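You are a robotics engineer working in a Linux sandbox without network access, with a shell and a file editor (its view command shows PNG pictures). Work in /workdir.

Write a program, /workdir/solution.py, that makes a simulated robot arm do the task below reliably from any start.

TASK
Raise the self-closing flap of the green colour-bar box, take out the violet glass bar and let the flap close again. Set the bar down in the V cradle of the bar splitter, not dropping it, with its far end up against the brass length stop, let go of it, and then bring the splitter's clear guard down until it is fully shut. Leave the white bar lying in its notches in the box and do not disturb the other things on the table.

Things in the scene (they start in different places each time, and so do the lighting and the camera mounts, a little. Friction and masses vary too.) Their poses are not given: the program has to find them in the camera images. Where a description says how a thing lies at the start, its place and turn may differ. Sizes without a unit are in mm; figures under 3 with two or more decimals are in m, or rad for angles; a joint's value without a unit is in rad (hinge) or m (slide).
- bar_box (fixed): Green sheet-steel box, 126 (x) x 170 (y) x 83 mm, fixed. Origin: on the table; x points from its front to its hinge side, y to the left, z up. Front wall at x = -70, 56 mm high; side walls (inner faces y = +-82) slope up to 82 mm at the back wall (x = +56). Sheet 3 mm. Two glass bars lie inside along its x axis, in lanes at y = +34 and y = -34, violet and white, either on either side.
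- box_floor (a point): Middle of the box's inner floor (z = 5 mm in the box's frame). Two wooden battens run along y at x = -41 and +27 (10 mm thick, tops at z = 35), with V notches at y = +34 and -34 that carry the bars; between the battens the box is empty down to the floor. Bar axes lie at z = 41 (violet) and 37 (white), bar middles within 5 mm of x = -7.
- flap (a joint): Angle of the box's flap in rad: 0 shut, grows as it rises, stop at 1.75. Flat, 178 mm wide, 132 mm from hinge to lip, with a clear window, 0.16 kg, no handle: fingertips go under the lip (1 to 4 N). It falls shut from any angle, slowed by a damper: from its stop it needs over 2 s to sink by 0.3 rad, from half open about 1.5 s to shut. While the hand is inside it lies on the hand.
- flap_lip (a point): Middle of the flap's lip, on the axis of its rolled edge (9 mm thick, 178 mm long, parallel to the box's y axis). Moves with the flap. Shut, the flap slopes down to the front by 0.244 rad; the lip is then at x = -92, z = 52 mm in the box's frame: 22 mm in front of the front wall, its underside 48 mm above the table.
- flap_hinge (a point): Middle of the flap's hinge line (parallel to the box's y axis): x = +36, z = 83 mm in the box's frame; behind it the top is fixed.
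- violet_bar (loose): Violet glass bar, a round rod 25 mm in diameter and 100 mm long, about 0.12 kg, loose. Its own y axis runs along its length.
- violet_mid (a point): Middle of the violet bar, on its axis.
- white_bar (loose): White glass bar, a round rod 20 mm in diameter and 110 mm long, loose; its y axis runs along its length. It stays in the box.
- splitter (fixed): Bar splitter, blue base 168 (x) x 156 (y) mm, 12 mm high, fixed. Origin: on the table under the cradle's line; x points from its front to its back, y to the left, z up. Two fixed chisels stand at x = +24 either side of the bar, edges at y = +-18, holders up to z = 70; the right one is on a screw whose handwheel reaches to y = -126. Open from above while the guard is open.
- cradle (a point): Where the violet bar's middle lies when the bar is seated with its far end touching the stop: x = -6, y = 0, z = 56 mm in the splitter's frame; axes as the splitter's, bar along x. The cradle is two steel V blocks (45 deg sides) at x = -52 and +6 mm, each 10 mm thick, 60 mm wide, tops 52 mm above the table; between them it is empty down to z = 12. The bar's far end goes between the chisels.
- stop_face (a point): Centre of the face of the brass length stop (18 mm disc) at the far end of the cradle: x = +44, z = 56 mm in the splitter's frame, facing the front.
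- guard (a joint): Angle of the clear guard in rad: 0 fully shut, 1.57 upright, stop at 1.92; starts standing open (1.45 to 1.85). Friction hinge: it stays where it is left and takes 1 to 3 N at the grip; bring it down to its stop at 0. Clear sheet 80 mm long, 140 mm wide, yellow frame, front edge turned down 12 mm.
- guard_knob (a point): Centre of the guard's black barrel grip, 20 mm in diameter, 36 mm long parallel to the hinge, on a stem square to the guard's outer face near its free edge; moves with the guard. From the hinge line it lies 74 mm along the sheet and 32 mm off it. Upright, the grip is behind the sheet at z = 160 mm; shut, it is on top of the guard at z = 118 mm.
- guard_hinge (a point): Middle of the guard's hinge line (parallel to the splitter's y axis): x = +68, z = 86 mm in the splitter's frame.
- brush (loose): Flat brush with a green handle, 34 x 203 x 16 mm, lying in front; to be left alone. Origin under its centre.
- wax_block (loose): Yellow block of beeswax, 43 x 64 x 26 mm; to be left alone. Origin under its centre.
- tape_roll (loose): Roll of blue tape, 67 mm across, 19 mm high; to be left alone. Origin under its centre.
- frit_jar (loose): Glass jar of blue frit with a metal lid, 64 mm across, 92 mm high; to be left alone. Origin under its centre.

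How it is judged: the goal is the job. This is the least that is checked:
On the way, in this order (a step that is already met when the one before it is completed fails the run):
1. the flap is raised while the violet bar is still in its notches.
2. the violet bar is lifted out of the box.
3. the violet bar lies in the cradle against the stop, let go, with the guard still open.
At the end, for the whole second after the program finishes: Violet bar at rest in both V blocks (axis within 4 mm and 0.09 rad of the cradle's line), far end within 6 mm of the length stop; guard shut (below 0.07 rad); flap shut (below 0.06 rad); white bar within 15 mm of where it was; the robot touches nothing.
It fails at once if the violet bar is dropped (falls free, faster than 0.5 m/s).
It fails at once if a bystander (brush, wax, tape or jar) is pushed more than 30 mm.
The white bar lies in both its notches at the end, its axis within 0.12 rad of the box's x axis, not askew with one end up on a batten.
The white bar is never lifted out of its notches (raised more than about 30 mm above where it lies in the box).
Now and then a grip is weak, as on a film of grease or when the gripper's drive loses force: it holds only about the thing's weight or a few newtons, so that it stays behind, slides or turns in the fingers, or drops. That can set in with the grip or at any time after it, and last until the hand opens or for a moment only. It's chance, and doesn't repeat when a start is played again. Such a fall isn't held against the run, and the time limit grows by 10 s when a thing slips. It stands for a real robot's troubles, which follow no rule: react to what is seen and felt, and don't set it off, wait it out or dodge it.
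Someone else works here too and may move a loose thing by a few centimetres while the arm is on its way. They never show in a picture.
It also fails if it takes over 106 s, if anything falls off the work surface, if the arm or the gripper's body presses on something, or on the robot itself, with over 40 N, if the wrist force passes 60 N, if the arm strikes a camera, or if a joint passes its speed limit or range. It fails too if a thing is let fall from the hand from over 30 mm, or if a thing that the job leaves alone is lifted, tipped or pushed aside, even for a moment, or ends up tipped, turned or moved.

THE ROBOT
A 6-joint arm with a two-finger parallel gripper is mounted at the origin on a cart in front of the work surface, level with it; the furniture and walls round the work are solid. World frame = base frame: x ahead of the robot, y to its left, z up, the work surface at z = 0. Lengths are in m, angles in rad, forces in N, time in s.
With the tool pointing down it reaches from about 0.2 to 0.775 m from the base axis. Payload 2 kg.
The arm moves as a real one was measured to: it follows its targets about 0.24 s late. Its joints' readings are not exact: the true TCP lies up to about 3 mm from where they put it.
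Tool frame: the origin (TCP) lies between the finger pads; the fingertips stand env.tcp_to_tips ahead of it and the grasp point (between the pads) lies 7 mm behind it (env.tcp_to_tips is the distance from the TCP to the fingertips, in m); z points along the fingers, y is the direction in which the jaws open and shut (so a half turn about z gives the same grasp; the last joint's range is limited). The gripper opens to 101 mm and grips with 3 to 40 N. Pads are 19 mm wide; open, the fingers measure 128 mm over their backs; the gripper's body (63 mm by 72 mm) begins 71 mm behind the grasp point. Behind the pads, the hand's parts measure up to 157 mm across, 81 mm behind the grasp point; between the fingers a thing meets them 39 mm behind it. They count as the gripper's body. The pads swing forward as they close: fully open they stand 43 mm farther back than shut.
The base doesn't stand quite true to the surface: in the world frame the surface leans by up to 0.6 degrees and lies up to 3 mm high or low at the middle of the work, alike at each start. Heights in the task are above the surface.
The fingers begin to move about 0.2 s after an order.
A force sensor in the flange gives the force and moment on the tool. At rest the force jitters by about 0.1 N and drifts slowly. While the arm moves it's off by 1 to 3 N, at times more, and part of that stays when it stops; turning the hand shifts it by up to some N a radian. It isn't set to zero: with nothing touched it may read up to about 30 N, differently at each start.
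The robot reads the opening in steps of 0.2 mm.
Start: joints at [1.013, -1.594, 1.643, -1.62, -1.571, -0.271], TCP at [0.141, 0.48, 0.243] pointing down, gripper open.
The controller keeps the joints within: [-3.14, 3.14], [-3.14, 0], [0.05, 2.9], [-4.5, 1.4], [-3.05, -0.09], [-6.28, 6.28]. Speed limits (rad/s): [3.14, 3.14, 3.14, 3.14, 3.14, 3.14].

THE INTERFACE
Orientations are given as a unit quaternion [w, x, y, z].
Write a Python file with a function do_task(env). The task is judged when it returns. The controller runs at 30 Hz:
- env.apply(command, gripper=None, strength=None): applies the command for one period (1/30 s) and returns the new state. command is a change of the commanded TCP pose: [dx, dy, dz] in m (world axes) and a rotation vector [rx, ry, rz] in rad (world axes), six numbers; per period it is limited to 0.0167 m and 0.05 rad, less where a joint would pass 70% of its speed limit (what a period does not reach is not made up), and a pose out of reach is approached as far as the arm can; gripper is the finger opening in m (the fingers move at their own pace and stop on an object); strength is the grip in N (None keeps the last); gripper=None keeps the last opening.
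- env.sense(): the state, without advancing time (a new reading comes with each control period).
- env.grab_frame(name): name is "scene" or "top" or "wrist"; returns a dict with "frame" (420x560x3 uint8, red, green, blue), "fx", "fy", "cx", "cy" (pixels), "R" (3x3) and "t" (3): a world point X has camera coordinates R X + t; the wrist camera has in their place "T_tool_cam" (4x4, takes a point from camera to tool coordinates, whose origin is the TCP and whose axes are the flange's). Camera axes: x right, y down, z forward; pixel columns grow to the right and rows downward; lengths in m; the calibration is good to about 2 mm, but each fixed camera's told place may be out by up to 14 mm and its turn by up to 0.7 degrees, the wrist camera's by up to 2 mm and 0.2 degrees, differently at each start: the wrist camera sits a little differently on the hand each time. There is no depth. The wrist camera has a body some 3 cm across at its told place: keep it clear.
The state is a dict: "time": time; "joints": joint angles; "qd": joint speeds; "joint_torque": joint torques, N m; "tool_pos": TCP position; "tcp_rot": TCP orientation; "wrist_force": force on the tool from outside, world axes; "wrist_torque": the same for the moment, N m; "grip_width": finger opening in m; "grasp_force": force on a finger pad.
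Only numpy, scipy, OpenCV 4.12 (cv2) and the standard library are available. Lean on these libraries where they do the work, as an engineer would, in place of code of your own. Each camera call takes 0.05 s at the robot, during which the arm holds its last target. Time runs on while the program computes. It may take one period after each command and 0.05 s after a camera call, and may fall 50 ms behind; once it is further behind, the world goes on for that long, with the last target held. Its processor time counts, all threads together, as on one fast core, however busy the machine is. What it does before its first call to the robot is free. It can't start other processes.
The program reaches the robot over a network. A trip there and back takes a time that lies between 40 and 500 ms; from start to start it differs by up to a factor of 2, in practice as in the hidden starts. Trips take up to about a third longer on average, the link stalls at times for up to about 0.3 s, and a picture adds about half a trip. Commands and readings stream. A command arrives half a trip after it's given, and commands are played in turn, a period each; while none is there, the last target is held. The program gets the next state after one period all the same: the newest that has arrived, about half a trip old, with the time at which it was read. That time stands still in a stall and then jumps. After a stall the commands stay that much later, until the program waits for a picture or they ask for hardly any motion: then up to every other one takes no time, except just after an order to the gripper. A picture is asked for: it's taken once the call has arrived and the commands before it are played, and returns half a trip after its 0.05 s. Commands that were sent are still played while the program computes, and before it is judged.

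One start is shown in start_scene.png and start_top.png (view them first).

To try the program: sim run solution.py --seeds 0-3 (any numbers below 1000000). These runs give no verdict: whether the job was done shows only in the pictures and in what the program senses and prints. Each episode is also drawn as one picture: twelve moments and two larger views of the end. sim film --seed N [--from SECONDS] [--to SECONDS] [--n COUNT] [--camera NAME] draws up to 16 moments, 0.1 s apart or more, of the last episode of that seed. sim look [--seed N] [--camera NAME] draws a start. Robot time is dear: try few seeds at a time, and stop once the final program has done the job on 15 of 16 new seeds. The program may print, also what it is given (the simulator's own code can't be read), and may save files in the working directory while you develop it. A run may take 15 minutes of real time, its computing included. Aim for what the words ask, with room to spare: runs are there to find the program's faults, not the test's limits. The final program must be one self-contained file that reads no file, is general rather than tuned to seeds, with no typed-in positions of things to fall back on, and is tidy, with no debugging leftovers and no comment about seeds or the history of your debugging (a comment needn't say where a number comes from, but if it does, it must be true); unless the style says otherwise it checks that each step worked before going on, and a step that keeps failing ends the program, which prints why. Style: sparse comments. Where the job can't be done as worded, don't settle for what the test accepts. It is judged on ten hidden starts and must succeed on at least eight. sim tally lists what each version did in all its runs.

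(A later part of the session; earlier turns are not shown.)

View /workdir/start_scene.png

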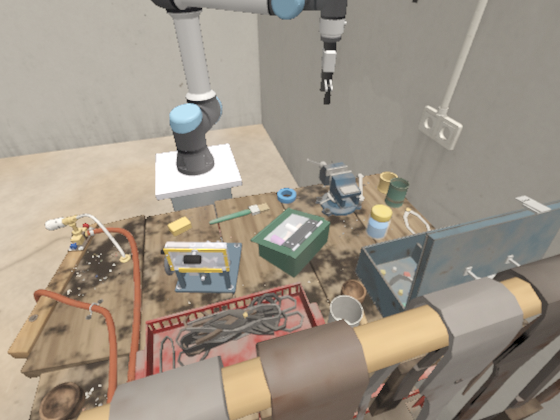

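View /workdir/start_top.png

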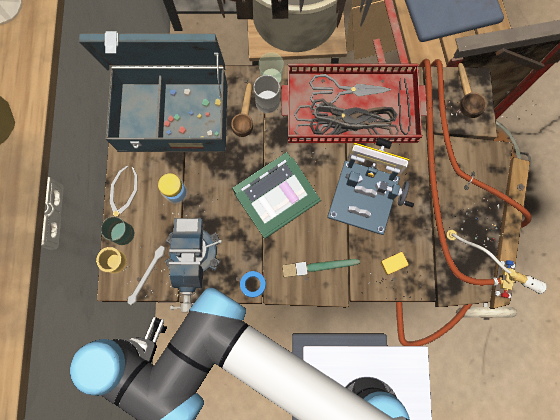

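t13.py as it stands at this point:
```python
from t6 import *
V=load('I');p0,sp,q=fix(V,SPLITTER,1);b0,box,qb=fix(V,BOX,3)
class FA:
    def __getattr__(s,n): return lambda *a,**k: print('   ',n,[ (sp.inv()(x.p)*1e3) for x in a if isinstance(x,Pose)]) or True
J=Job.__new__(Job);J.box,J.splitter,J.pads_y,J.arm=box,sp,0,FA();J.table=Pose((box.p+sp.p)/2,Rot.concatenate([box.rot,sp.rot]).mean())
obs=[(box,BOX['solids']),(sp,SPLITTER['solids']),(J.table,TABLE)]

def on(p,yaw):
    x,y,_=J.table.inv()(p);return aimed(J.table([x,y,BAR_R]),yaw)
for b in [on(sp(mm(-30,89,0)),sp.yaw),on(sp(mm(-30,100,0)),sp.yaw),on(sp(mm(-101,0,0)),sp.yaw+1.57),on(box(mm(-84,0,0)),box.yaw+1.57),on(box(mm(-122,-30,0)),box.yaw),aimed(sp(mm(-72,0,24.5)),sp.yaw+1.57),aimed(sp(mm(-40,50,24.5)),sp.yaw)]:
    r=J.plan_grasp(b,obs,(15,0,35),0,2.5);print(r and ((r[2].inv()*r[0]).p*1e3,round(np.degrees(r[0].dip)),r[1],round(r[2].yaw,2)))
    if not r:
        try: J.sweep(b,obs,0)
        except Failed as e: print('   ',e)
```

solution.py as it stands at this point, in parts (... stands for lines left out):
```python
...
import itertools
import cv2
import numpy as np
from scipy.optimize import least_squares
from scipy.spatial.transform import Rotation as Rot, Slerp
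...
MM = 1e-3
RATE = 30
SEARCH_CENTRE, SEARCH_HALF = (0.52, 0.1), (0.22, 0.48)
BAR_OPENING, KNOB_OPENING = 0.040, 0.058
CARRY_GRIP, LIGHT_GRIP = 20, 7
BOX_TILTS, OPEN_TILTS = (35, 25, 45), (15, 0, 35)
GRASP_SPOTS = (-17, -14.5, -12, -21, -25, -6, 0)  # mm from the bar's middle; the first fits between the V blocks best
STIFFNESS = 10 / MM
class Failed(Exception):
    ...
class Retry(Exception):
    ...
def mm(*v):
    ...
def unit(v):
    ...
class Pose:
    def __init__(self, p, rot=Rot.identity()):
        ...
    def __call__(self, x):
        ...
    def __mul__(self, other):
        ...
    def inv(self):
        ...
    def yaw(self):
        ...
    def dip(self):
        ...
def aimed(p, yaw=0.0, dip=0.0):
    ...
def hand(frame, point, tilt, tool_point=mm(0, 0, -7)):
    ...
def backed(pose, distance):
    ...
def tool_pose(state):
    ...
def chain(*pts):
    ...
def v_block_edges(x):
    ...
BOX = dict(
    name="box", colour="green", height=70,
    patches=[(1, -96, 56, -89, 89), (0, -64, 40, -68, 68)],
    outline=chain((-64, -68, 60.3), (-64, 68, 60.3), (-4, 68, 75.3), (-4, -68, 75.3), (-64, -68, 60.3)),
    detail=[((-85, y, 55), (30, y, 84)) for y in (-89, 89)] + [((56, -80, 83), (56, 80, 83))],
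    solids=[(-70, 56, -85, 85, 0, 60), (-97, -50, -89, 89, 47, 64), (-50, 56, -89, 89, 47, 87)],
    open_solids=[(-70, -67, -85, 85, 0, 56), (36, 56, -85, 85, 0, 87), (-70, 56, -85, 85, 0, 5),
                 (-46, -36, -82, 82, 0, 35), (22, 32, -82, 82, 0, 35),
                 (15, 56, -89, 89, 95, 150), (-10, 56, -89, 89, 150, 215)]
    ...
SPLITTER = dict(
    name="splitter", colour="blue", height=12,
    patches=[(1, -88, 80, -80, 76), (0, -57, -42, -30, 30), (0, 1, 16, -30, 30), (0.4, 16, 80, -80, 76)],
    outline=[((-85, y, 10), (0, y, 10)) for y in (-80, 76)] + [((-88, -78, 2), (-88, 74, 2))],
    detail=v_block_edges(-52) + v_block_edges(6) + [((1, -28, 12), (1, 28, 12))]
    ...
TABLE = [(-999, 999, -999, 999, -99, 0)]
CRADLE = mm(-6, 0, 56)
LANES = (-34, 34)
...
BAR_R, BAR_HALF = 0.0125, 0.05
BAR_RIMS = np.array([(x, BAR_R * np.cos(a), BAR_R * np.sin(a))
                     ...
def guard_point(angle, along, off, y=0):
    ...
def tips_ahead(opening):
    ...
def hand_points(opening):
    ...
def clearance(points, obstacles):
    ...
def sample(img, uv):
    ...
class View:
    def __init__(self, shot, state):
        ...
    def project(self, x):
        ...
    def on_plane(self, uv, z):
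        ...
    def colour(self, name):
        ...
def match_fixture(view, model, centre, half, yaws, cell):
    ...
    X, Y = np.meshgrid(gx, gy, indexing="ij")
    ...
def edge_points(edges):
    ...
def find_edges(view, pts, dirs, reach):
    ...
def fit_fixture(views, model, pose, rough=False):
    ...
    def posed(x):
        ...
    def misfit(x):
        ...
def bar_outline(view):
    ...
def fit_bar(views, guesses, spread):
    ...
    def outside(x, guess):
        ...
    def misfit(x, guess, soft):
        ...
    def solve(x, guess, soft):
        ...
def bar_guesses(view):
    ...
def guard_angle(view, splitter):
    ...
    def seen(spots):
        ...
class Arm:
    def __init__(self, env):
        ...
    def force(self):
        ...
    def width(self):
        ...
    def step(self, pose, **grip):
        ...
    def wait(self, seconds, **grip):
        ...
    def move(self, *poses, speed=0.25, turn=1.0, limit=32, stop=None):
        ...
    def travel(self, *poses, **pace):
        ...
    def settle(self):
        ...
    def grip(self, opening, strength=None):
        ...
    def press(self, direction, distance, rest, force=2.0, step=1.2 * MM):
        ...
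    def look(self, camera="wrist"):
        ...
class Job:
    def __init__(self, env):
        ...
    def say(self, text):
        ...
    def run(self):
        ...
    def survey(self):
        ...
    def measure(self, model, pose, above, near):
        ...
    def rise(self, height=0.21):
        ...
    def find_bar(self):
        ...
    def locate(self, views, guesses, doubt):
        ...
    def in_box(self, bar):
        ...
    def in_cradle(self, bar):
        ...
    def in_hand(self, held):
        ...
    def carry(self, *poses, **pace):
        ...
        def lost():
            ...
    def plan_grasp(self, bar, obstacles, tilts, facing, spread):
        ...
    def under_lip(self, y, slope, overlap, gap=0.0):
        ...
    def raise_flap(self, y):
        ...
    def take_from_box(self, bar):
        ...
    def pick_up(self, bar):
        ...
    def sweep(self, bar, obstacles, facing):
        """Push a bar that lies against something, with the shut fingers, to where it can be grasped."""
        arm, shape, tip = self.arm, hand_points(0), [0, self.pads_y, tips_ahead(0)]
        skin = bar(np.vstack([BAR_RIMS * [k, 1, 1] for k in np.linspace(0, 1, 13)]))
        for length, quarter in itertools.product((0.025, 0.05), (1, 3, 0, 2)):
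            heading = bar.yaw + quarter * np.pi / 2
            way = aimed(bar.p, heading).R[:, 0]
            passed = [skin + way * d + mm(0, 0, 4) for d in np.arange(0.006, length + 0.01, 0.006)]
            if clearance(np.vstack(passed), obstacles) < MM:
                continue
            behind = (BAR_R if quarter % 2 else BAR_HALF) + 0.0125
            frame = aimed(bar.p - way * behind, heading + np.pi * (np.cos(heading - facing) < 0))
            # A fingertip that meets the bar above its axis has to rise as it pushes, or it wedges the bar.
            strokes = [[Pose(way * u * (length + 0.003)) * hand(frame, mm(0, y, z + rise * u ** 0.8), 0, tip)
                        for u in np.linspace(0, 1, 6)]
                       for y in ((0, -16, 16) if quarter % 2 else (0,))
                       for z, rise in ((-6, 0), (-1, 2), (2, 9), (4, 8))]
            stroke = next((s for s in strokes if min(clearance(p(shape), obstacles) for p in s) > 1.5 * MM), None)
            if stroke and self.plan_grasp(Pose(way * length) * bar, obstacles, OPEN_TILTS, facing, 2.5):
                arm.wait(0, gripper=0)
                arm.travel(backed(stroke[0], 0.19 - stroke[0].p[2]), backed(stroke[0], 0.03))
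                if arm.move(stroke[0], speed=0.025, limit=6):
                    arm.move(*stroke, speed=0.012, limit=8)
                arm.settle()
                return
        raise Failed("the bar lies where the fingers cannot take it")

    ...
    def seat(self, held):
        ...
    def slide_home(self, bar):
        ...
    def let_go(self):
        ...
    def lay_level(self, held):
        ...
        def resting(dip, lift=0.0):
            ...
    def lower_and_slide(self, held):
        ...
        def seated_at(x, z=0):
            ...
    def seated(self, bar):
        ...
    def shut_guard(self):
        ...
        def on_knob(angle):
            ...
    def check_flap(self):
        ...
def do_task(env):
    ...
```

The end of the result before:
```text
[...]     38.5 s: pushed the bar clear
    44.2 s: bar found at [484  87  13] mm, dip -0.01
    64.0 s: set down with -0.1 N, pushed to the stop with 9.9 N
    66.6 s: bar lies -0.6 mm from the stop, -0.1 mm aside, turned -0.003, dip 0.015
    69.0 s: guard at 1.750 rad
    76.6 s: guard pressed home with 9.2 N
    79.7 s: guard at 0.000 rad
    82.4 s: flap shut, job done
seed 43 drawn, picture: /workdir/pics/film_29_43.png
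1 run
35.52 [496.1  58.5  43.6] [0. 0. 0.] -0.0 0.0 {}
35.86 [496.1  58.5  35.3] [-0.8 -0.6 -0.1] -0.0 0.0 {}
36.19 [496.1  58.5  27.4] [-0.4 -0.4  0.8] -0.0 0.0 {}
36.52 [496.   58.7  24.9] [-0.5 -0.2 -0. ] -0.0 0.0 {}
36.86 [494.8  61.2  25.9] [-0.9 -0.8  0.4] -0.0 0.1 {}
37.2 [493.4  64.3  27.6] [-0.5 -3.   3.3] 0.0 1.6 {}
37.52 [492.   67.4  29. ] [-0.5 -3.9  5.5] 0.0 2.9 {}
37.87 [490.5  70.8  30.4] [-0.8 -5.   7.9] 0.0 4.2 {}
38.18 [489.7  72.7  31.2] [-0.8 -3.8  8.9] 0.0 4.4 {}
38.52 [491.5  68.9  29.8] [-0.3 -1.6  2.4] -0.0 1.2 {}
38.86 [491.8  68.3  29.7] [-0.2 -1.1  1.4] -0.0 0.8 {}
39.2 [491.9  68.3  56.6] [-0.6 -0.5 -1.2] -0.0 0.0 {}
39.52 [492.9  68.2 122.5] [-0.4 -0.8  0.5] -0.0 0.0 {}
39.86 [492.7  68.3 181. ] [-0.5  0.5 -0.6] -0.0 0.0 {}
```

```bash
cd /workdir; python3 - <<'E'
exec(open('ed.py').read())
rep("hand(frame, mm(0, y, z + rise * u ** 0.8), 0, tip)\n                        for u in np.linspace(0, 1, 6)]","hand(frame, mm(0, y, z + rise * np.sin(1.6 * u)), 0, tip)\n                        for u in np.linspace(0, 1, 6)]")
rep("(2, 9), (4, 8))","(2, 11), (4, 10))")
save()
E
awk 'length>120{print FNR": "length}' solution.py; python3 t13.py | grep -c move; md5sum solution.py; sim run solution.py --seeds 1000-1003
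```

```text
10
b667a23c997deb222967eae7eacd50d8  solution.py
seed 1000: ran (55.9 s, 0.23 s of it while the program computed)
  peaks (forces smoothed over 0.04 s; joint_speed as a share of its limit): {'wrist_N': 13.32, 'joint_speed': 0.48}
  printed:
    8.5 s: splitter at [602 -22   2] mm, turned -0.444 rad
    14.2 s: box at [533 290   1] mm, turned 0.736 rad
    20.1 s: flap raised
    26.2 s: bar out of the box
    35.5 s: set down with 8.7 N, pushed to the stop with 8.7 N
    37.9 s: bar lies -1.1 mm from the stop, -0.1 mm aside, turned -0.003, dip 0.012
    40.4 s: guard at 1.755 rad
    48.3 s: guard pressed home with 8.2 N
    51.6 s: guard at 0.000 rad
    54.5 s: flap shut, job done
seed 1001: ran (59.12 s, 0.25 s of it while the program computed)
  peaks (forces smoothed over 0.04 s; joint_speed as a share of its limit): {'wrist_N': 13.9, 'joint_speed': 0.5}
  printed:
    9.2 s: splitter at [536 -41   2] mm, turned -0.403 rad
    15.0 s: box at [550 259   1] mm, turned 0.892 rad
    20.9 s: flap raised
    27.1 s: bar out of the box
    38.1 s: set down with 7.7 N, pushed to the stop with 11.6 N
    40.7 s: bar lies -1.0 mm from the stop, 0.2 mm aside, turned -0.002, dip 0.016
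    43.3 s: guard at 1.875 rad
    51.4 s: guard pressed home with 7.9 N
    54.8 s: guard at 0.010 rad
    57.7 s: flap shut, job done
seed 1002: ran (53.42 s, 0.23 s of it while the program computed)
  peaks (forces smoothed over 0.04 s; joint_speed as a share of its limit): {'wrist_N': 13.52, 'joint_speed': 0.47}
  printed:
    8.4 s: splitter at [603 -48   3] mm, turned -0.500 rad
    13.8 s: box at [568 291   3] mm, turned 0.778 rad
    19.4 s: flap raised
    25.2 s: bar out of the box
    33.6 s: set down with 4.7 N, pushed to the stop with 12.4 N
    35.8 s: bar lies -0.5 mm from the stop, 0.3 mm aside, turned 0.003, dip 0.007
    38.3 s: guard at 1.835 rad
    46.0 s: guard pressed home with 7.7 N
    49.0 s: guard at -0.005 rad
    52.0 s: flap shut, job done
seed 1003: ran (57.28 s, 0.22 s of it while the program computed)
  peaks (forces smoothed over 0.04 s; joint_speed as a share of its limit): {'wrist_N': 14.38, 'joint_speed': 0.48}
  printed:
    8.8 s: splitter at [592  -5   2] mm, turned -0.433 rad
    14.5 s: box at [541 289   1] mm, turned 0.894 rad
    20.2 s: flap raised
    26.2 s: bar out of the box
    37.1 s: set down with 5.4 N, pushed to the stop with 12.9 N
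    39.5 s: bar lies -1.1 mm from the stop, 0.3 mm aside, turned 0.000, dip 0.012
    42.1 s: guard at 1.590 rad
    49.7 s: guard pressed home with 10.8 N
    53.0 s: guard at 0.000 rad
    55.9 s: flap shut, job done
seed 1000 drawn, picture: /workdir/pics/film_33_1000.png
seed 1001 drawn, picture: /workdir/pics/film_33_1001.png
seed 1002 drawn, picture: /workdir/pics/film_33_1002.png
seed 1003 drawn, picture: /workdir/pics/film_33_1003.png
4 run
```

```bash
cd /workdir; sim run solution.py --seeds 1004-1009
```

View /workdir/pics/film_33_1001.png

```text
seed 1004: ran (64.17 s, 0.2 s of it while the program computed)
  peaks (forces smoothed over 0.04 s; joint_speed as a share of its limit): {'wrist_N': 14.33, 'joint_speed': 0.48}
  printed:
    8.5 s: splitter at [557 -34   3] mm, turned -0.299 rad
    13.9 s: box at [519 276   3] mm, turned 0.766 rad
    19.7 s: flap raised
    25.6 s: bar out of the box
    37.1 s: set down with 1.5 N, pushed to the stop with 1.4 N
    39.6 s: bar lies 3.3 mm from the stop, 0.0 mm aside, turned -0.002, dip 0.008
    43.8 s: slid to the stop with 9.9 N
    46.1 s: bar lies -0.4 mm from the stop, 0.0 mm aside, turned -0.002, dip 0.006
    48.7 s: guard at 1.815 rad
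    56.5 s: guard pressed home with 10.9 N
    60.0 s: guard at -0.020 rad
    62.8 s: flap shut, job done
seed 1005: ran (55.73 s, 0.22 s of it while the program computed)
  peaks (forces smoothed over 0.04 s; joint_speed as a share of its limit): {'wrist_N': 15.77, 'joint_speed': 0.49}
  printed:
    8.9 s: splitter at [531 -39   1] mm, turned -0.310 rad
    14.7 s: box at [555 290   1] mm, turned 0.906 rad
    20.6 s: flap raised
    26.7 s: bar out of the box
    36.3 s: set down with 2.2 N, pushed to the stop with 13.2 N
    38.8 s: bar lies -0.9 mm from the stop, 0.1 mm aside, turned -0.004, dip 0.013
    41.5 s: guard at 1.575 rad
    48.0 s: guard pressed home with 6.6 N
    51.4 s: guard at 0.000 rad
    54.3 s: flap shut, job done
seed 1006: ran (56.17 s, 0.22 s of it while the program computed)
  peaks (forces smoothed over 0.04 s; joint_speed as a share of its limit): {'wrist_N': 14.0, 'joint_speed': 0.49}
  printed:
    8.3 s: splitter at [592 -22   1] mm, turned -0.425 rad
    13.9 s: box at [548 315   0] mm, turned 0.640 rad
    19.6 s: flap raised
    25.6 s: bar out of the box
    36.5 s: set down with 2.8 N, pushed to the stop with 12.4 N
    38.8 s: bar lies -1.3 mm from the stop, -0.0 mm aside, turned -0.004, dip 0.016
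    41.2 s: guard at 1.705 rad
    48.8 s: guard pressed home with 9.4 N
    51.9 s: guard at 0.000 rad
    54.8 s: flap shut, job done
seed 1007: ran (54.72 s, 0.21 s of it while the program computed)
  peaks (forces smoothed over 0.04 s; joint_speed as a share of its limit): {'wrist_N': 15.86, 'joint_speed': 0.5}
  printed:
    8.3 s: splitter at [571 -32   1] mm, turned -0.345 rad
    13.8 s: box at [557 255   0] mm, turned 0.643 rad
    19.7 s: flap raised
    25.7 s: bar out of the box
    34.4 s: set down with 5.6 N, pushed to the stop with 4.1 N
    36.8 s: bar lies -0.5 mm from the stop, 0.3 mm aside, turned -0.004, dip 0.016
    39.4 s: guard at 1.595 rad
    47.3 s: guard pressed home with 11.8 N
    50.6 s: guard at 0.000 rad
    53.3 s: flap shut, job done
seed 1008: ran (54.45 s, 0.24 s of it while the program computed)
  peaks (forces smoothed over 0.04 s; joint_speed as a share of its limit): {'wrist_N': 14.64, 'joint_speed': 0.47}
  printed:
    8.7 s: splitter at [594 -37   3] mm, turned -0.392 rad
    14.3 s: box at [555 255   2] mm, turned 0.855 rad
    20.1 s: flap raised
    26.0 s: bar out of the box
    34.5 s: set down with 2.9 N, pushed to the stop with 12.3 N
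    36.9 s: bar lies -0.5 mm from the stop, 0.2 mm aside, turned -0.003, dip 0.004
    39.5 s: guard at 1.630 rad
    47.1 s: guard pressed home with 9.8 N
    50.3 s: guard at -0.035 rad
    53.0 s: flap shut, job done
seed 1009: ran (55.36 s, 0.22 s of it while the program computed)
  peaks (forces smoothed over 0.04 s; joint_speed as a share of its limit): {'wrist_N': 15.35, 'joint_speed': 0.49}
  printed:
    8.7 s: splitter at [546 -46   2] mm, turned -0.305 rad
    14.2 s: box at [518 252   1] mm, turned 0.777 rad
    19.9 s: flap raised
    25.9 s: bar out of the box
    35.2 s: set down with 2.3 N, pushed to the stop with 14.0 N
    37.6 s: bar lies -0.8 mm from the stop, 0.2 mm aside, turned -0.002, dip 0.012
    40.1 s: guard at 1.695 rad
    47.9 s: guard pressed home with 11.6 N
    51.2 s: guard at -0.020 rad
    53.9 s: flap shut, job done
seed 1004 drawn, picture: /workdir/pics/film_39_1004.png
seed 1005 drawn, picture: /workdir/pics/film_39_1005.png
seed 1006 drawn, picture: /workdir/pics/film_39_1006.png
seed 1007 drawn, picture: /workdir/pics/film_39_1007.png
seed 1008 drawn, picture: /workdir/pics/film_39_1008.png
seed 1009 drawn, picture: /workdir/pics/film_39_1009.png
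6 run
```

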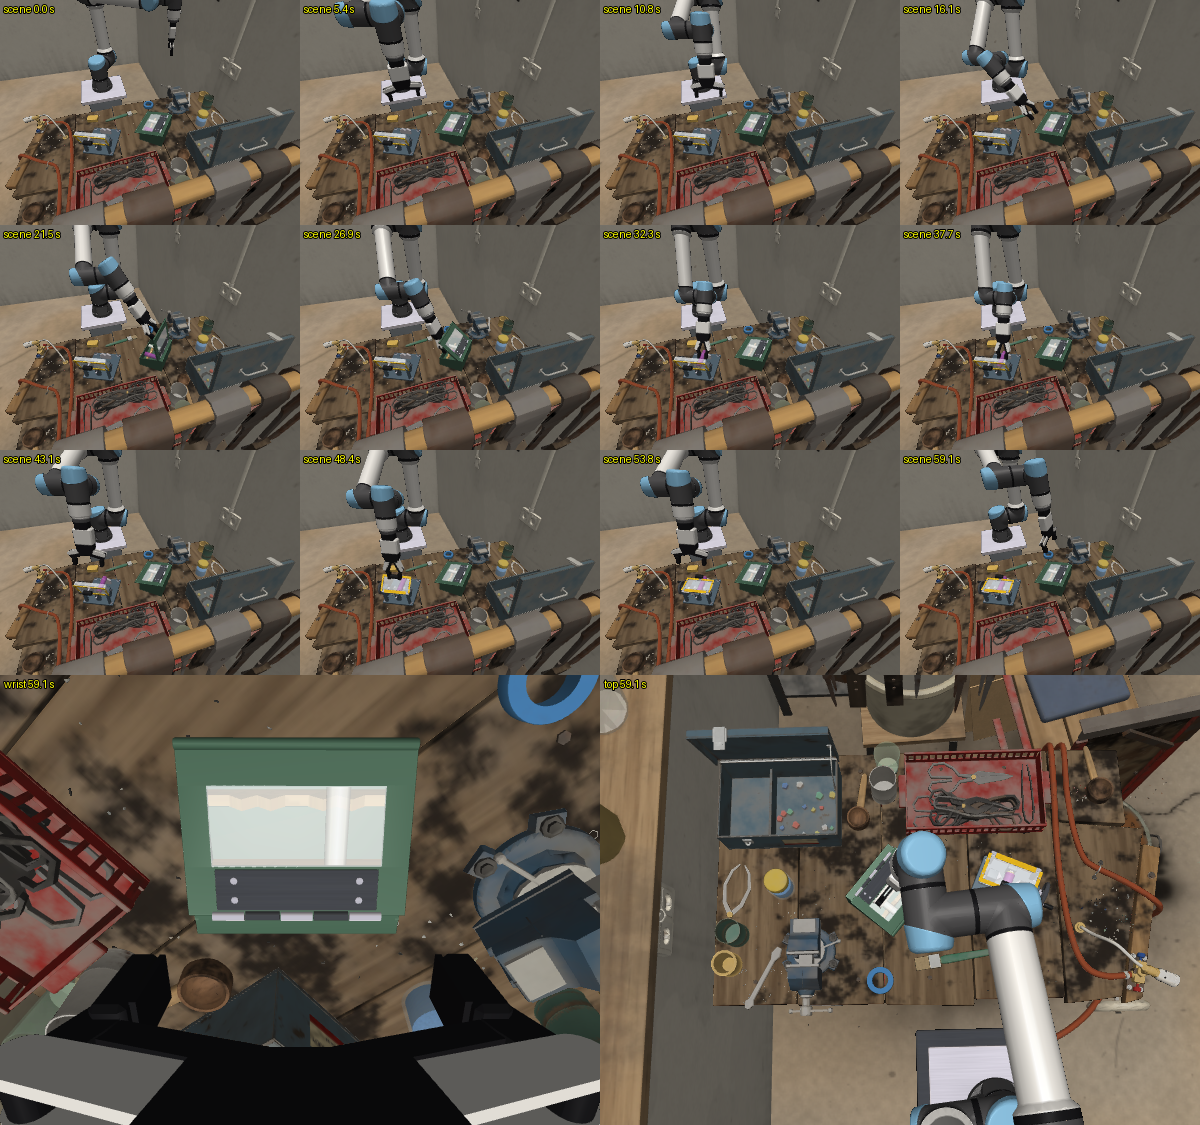

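```bash
cd /workdir; sim run solution.py --seeds 1010-1015; python3 - <<'E'
import cv2,glob,numpy as np
T=[]
for s in range(1000,1016):
    im=cv2.imread(sorted(glob.glob(f'pics/film_*_{s}.png'))[-1])
    a=im[90:200,50:250];b=im[540:650,950:1150]
    t=np.hstack([cv2.resize(np.vstack([a,b]),(300,330)),cv2.resize(im[720:950,160:440],(200,164))[:,:,:].repeat(1,0).copy() if 0 else np.vstack([cv2.resize(im[720:950,160:440],(200,165)),cv2.resize(im[820:985,900:1100],(200,165))])])
    cv2.putText(t,str(s),(3,18),0,.6,(0,255,255),2);T.append(t)
cv2.imwrite('m.png',np.vstack([np.hstack(T[i:i+4]) for i in range(0,16,4)]))
E
sim tally solution.py; md5sum solution.py
```

View /workdir/m.png

```text
seed 1010: ran (58.25 s, 0.21 s of it while the program computed)
  peaks (forces smoothed over 0.04 s; joint_speed as a share of its limit): {'wrist_N': 13.81, 'joint_speed': 0.51}
  printed:
    9.1 s: splitter at [603 -20   2] mm, turned -0.317 rad
    14.8 s: box at [579 265   0] mm, turned 1.051 rad
    20.6 s: flap raised
    26.7 s: bar out of the box
    38.1 s: set down with 2.1 N, pushed to the stop with 11.5 N
    40.6 s: bar lies -1.4 mm from the stop, 0.3 mm aside, turned -0.002, dip 0.016
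    43.2 s: guard at 1.525 rad
    50.6 s: guard pressed home with 10.1 N
    53.9 s: guard at 0.000 rad
    56.8 s: flap shut, job done
seed 1011: ran (57.76 s, 0.23 s of it while the program computed)
  peaks (forces smoothed over 0.04 s; joint_speed as a share of its limit): {'wrist_N': 15.6, 'joint_speed': 0.48}
  printed:
    8.9 s: splitter at [587 -66   2] mm, turned -0.432 rad
    15.0 s: box at [580 324   1] mm, turned 0.698 rad
    20.8 s: flap raised
    27.0 s: bar out of the box
    36.8 s: set down with 3.1 N, pushed to the stop with 8.2 N
    39.3 s: bar lies -1.2 mm from the stop, -0.1 mm aside, turned -0.002, dip 0.014
    42.0 s: guard at 1.565 rad
    49.9 s: guard pressed home with 12.5 N
    53.2 s: guard at 0.000 rad
    56.3 s: flap shut, job done
seed 1012: ran (54.04 s, 0.23 s of it while the program computed)
  peaks (forces smoothed over 0.04 s; joint_speed as a share of its limit): {'wrist_N': 15.25, 'joint_speed': 0.48}
  printed:
    8.4 s: splitter at [573 -36   3] mm, turned -0.417 rad
    13.8 s: box at [601 262   2] mm, turned 0.881 rad
    19.5 s: flap raised
    25.2 s: bar out of the box
    34.6 s: set down with 6.8 N, pushed to the stop with 4.4 N
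    37.0 s: bar lies -0.6 mm from the stop, 0.2 mm aside, turned -0.003, dip 0.005
    39.4 s: guard at 1.625 rad
    46.9 s: guard pressed home with 10.0 N
    50.0 s: guard at -0.035 rad
    52.6 s: flap shut, job done
seed 1013: ran (57.58 s, 0.21 s of it while the program computed)
  peaks (forces smoothed over 0.04 s; joint_speed as a share of its limit): {'wrist_N': 13.96, 'joint_speed': 0.5}
  printed:
    8.7 s: splitter at [591 -14   2] mm, turned -0.260 rad
    14.4 s: box at [568 308   1] mm, turned 0.860 rad
    20.3 s: flap raised
    26.4 s: bar out of the box
    36.9 s: set down with 9.5 N, pushed to the stop with 12.8 N
    39.4 s: bar lies -1.2 mm from the stop, 0.0 mm aside, turned -0.002, dip 0.012
    42.0 s: guard at 1.740 rad
    49.9 s: guard pressed home with 8.8 N
    53.3 s: guard at -0.020 rad
    56.1 s: flap shut, job done
seed 1014: ran (56.68 s, 0.21 s of it while the program computed)
  peaks (forces smoothed over 0.04 s; joint_speed as a share of its limit): {'wrist_N': 14.26, 'joint_speed': 0.49}
  printed:
    9.3 s: splitter at [537  -2   2] mm, turned -0.365 rad
    15.3 s: box at [583 294   2] mm, turned 1.101 rad
    21.2 s: flap raised
    27.3 s: bar out of the box
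    35.6 s: set down with 3.1 N, pushed to the stop with 7.8 N
    38.2 s: bar lies -0.9 mm from the stop, 0.3 mm aside, turned -0.001, dip 0.013
    40.8 s: guard at 1.895 rad
    48.9 s: guard pressed home with 10.3 N
    52.2 s: guard at 0.000 rad
    55.2 s: flap shut, job done
seed 1015: ran (55.03 s, 0.23 s of it while the program computed)
  peaks (forces smoothed over 0.04 s; joint_speed as a share of its limit): {'wrist_N': 14.98, 'joint_speed': 0.51}
  printed:
    8.5 s: splitter at [568 -32   2] mm, turned -0.348 rad
    14.2 s: box at [531 284   1] mm, turned 0.681 rad
    20.0 s: flap raised
    26.0 s: bar out of the box
    34.7 s: set down with 5.0 N, pushed to the stop with 3.9 N
    37.1 s: bar lies -0.5 mm from the stop, 0.2 mm aside, turned -0.002, dip 0.011
    39.6 s: guard at 1.555 rad
    47.5 s: guard pressed home with 11.1 N
    50.8 s: guard at -0.005 rad
    53.6 s: flap shut, job done
seed 1010 drawn, picture: /workdir/pics/film_45_1010.png
seed 1011 drawn, picture: /workdir/pics/film_45_1011.png
seed 1012 drawn, picture: /workdir/pics/film_45_1012.png
seed 1013 drawn, picture: /workdir/pics/film_45_1013.png
seed 1014 drawn, picture: /workdir/pics/film_45_1014.png
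seed 1015 drawn, picture: /workdir/pics/film_45_1015.png
6 run
versions 1-11: 18 runs
version 12, dev_D.py: 1 runs, on seeds 8; peak wrist force 14 N, highest fall 0 mm, largest shift of a thing to be left alone 0 mm
version 13, dev_H.py: 1 runs, on seeds 44; peak wrist force 61 N, highest fall 8 mm, largest shift of a thing to be left alone 0 mm
version 14, dev_G.py: 1 runs, on seeds 40; peak wrist force 11 N, highest fall 0 mm, largest shift of a thing to be left alone 0 mm
version 15, dev_I.py: 1 runs, on seeds 33; peak wrist force 16 N, highest fall 41 mm, largest shift of a thing to be left alone 0 mm
version 16, dev_I.py: 1 runs, on seeds 33; peak wrist force 16 N, highest fall 41 mm, largest shift of a thing to be left alone 0 mm
version 17, dev_H.py: 1 runs, on seeds 44; peak wrist force 14 N, highest fall 14 mm, largest shift of a thing to be left alone 0 mm
version 18, dev_J.py: 1 runs, on seeds 41; peak wrist force 6 N, highest fall 4 mm, largest shift of a thing to be left alone 0 mm
version 19, dev_J.py: 1 runs, on seeds 41; peak wrist force 19 N, highest fall 4 mm, largest shift of a thing to be left alone 0 mm
version 20, dev_K.py: 1 runs, on seeds 42; peak wrist force 14 N, highest fall 12 mm, largest shift of a thing to be left alone 0 mm
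version 21, dev.py: 1 runs, on seeds 43; peak wrist force 8 N, highest fall 56 mm, largest shift of a thing to be left alone 0 mm
version 22, dev.py: 1 runs, on seeds 43; peak wrist force 14 N, highest fall 56 mm, largest shift of a thing to be left alone 0 mm
version 23, solution.py as it stands: 16 runs, on seeds 1000-1015; peak wrist force 16 N, highest fall 0 mm, largest shift of a thing to be left alone 0 mm
b667a23c997deb222967eae7eacd50d8  solution.py
```

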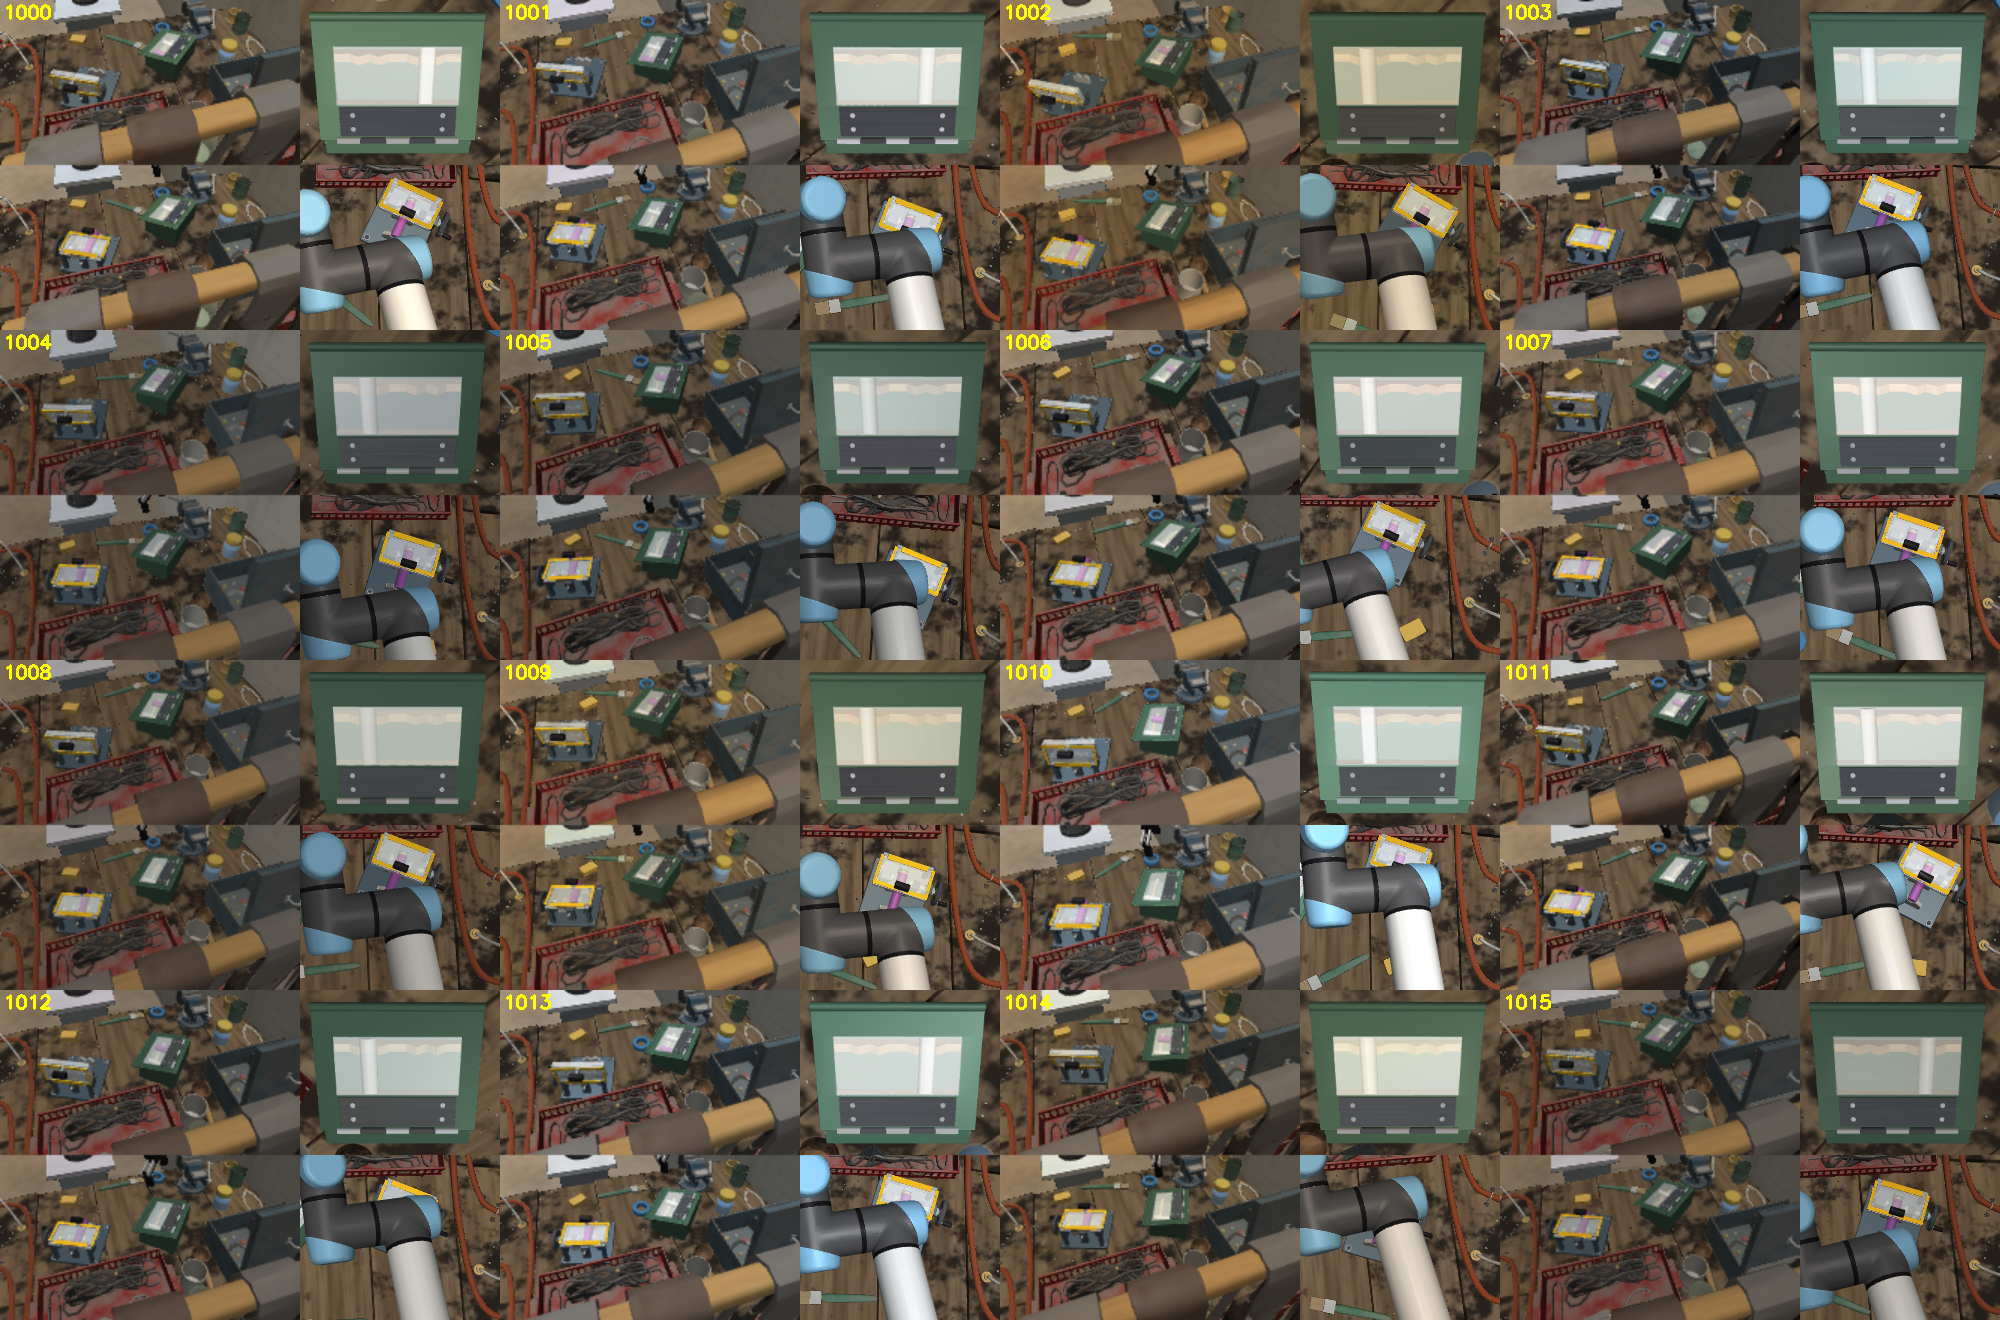

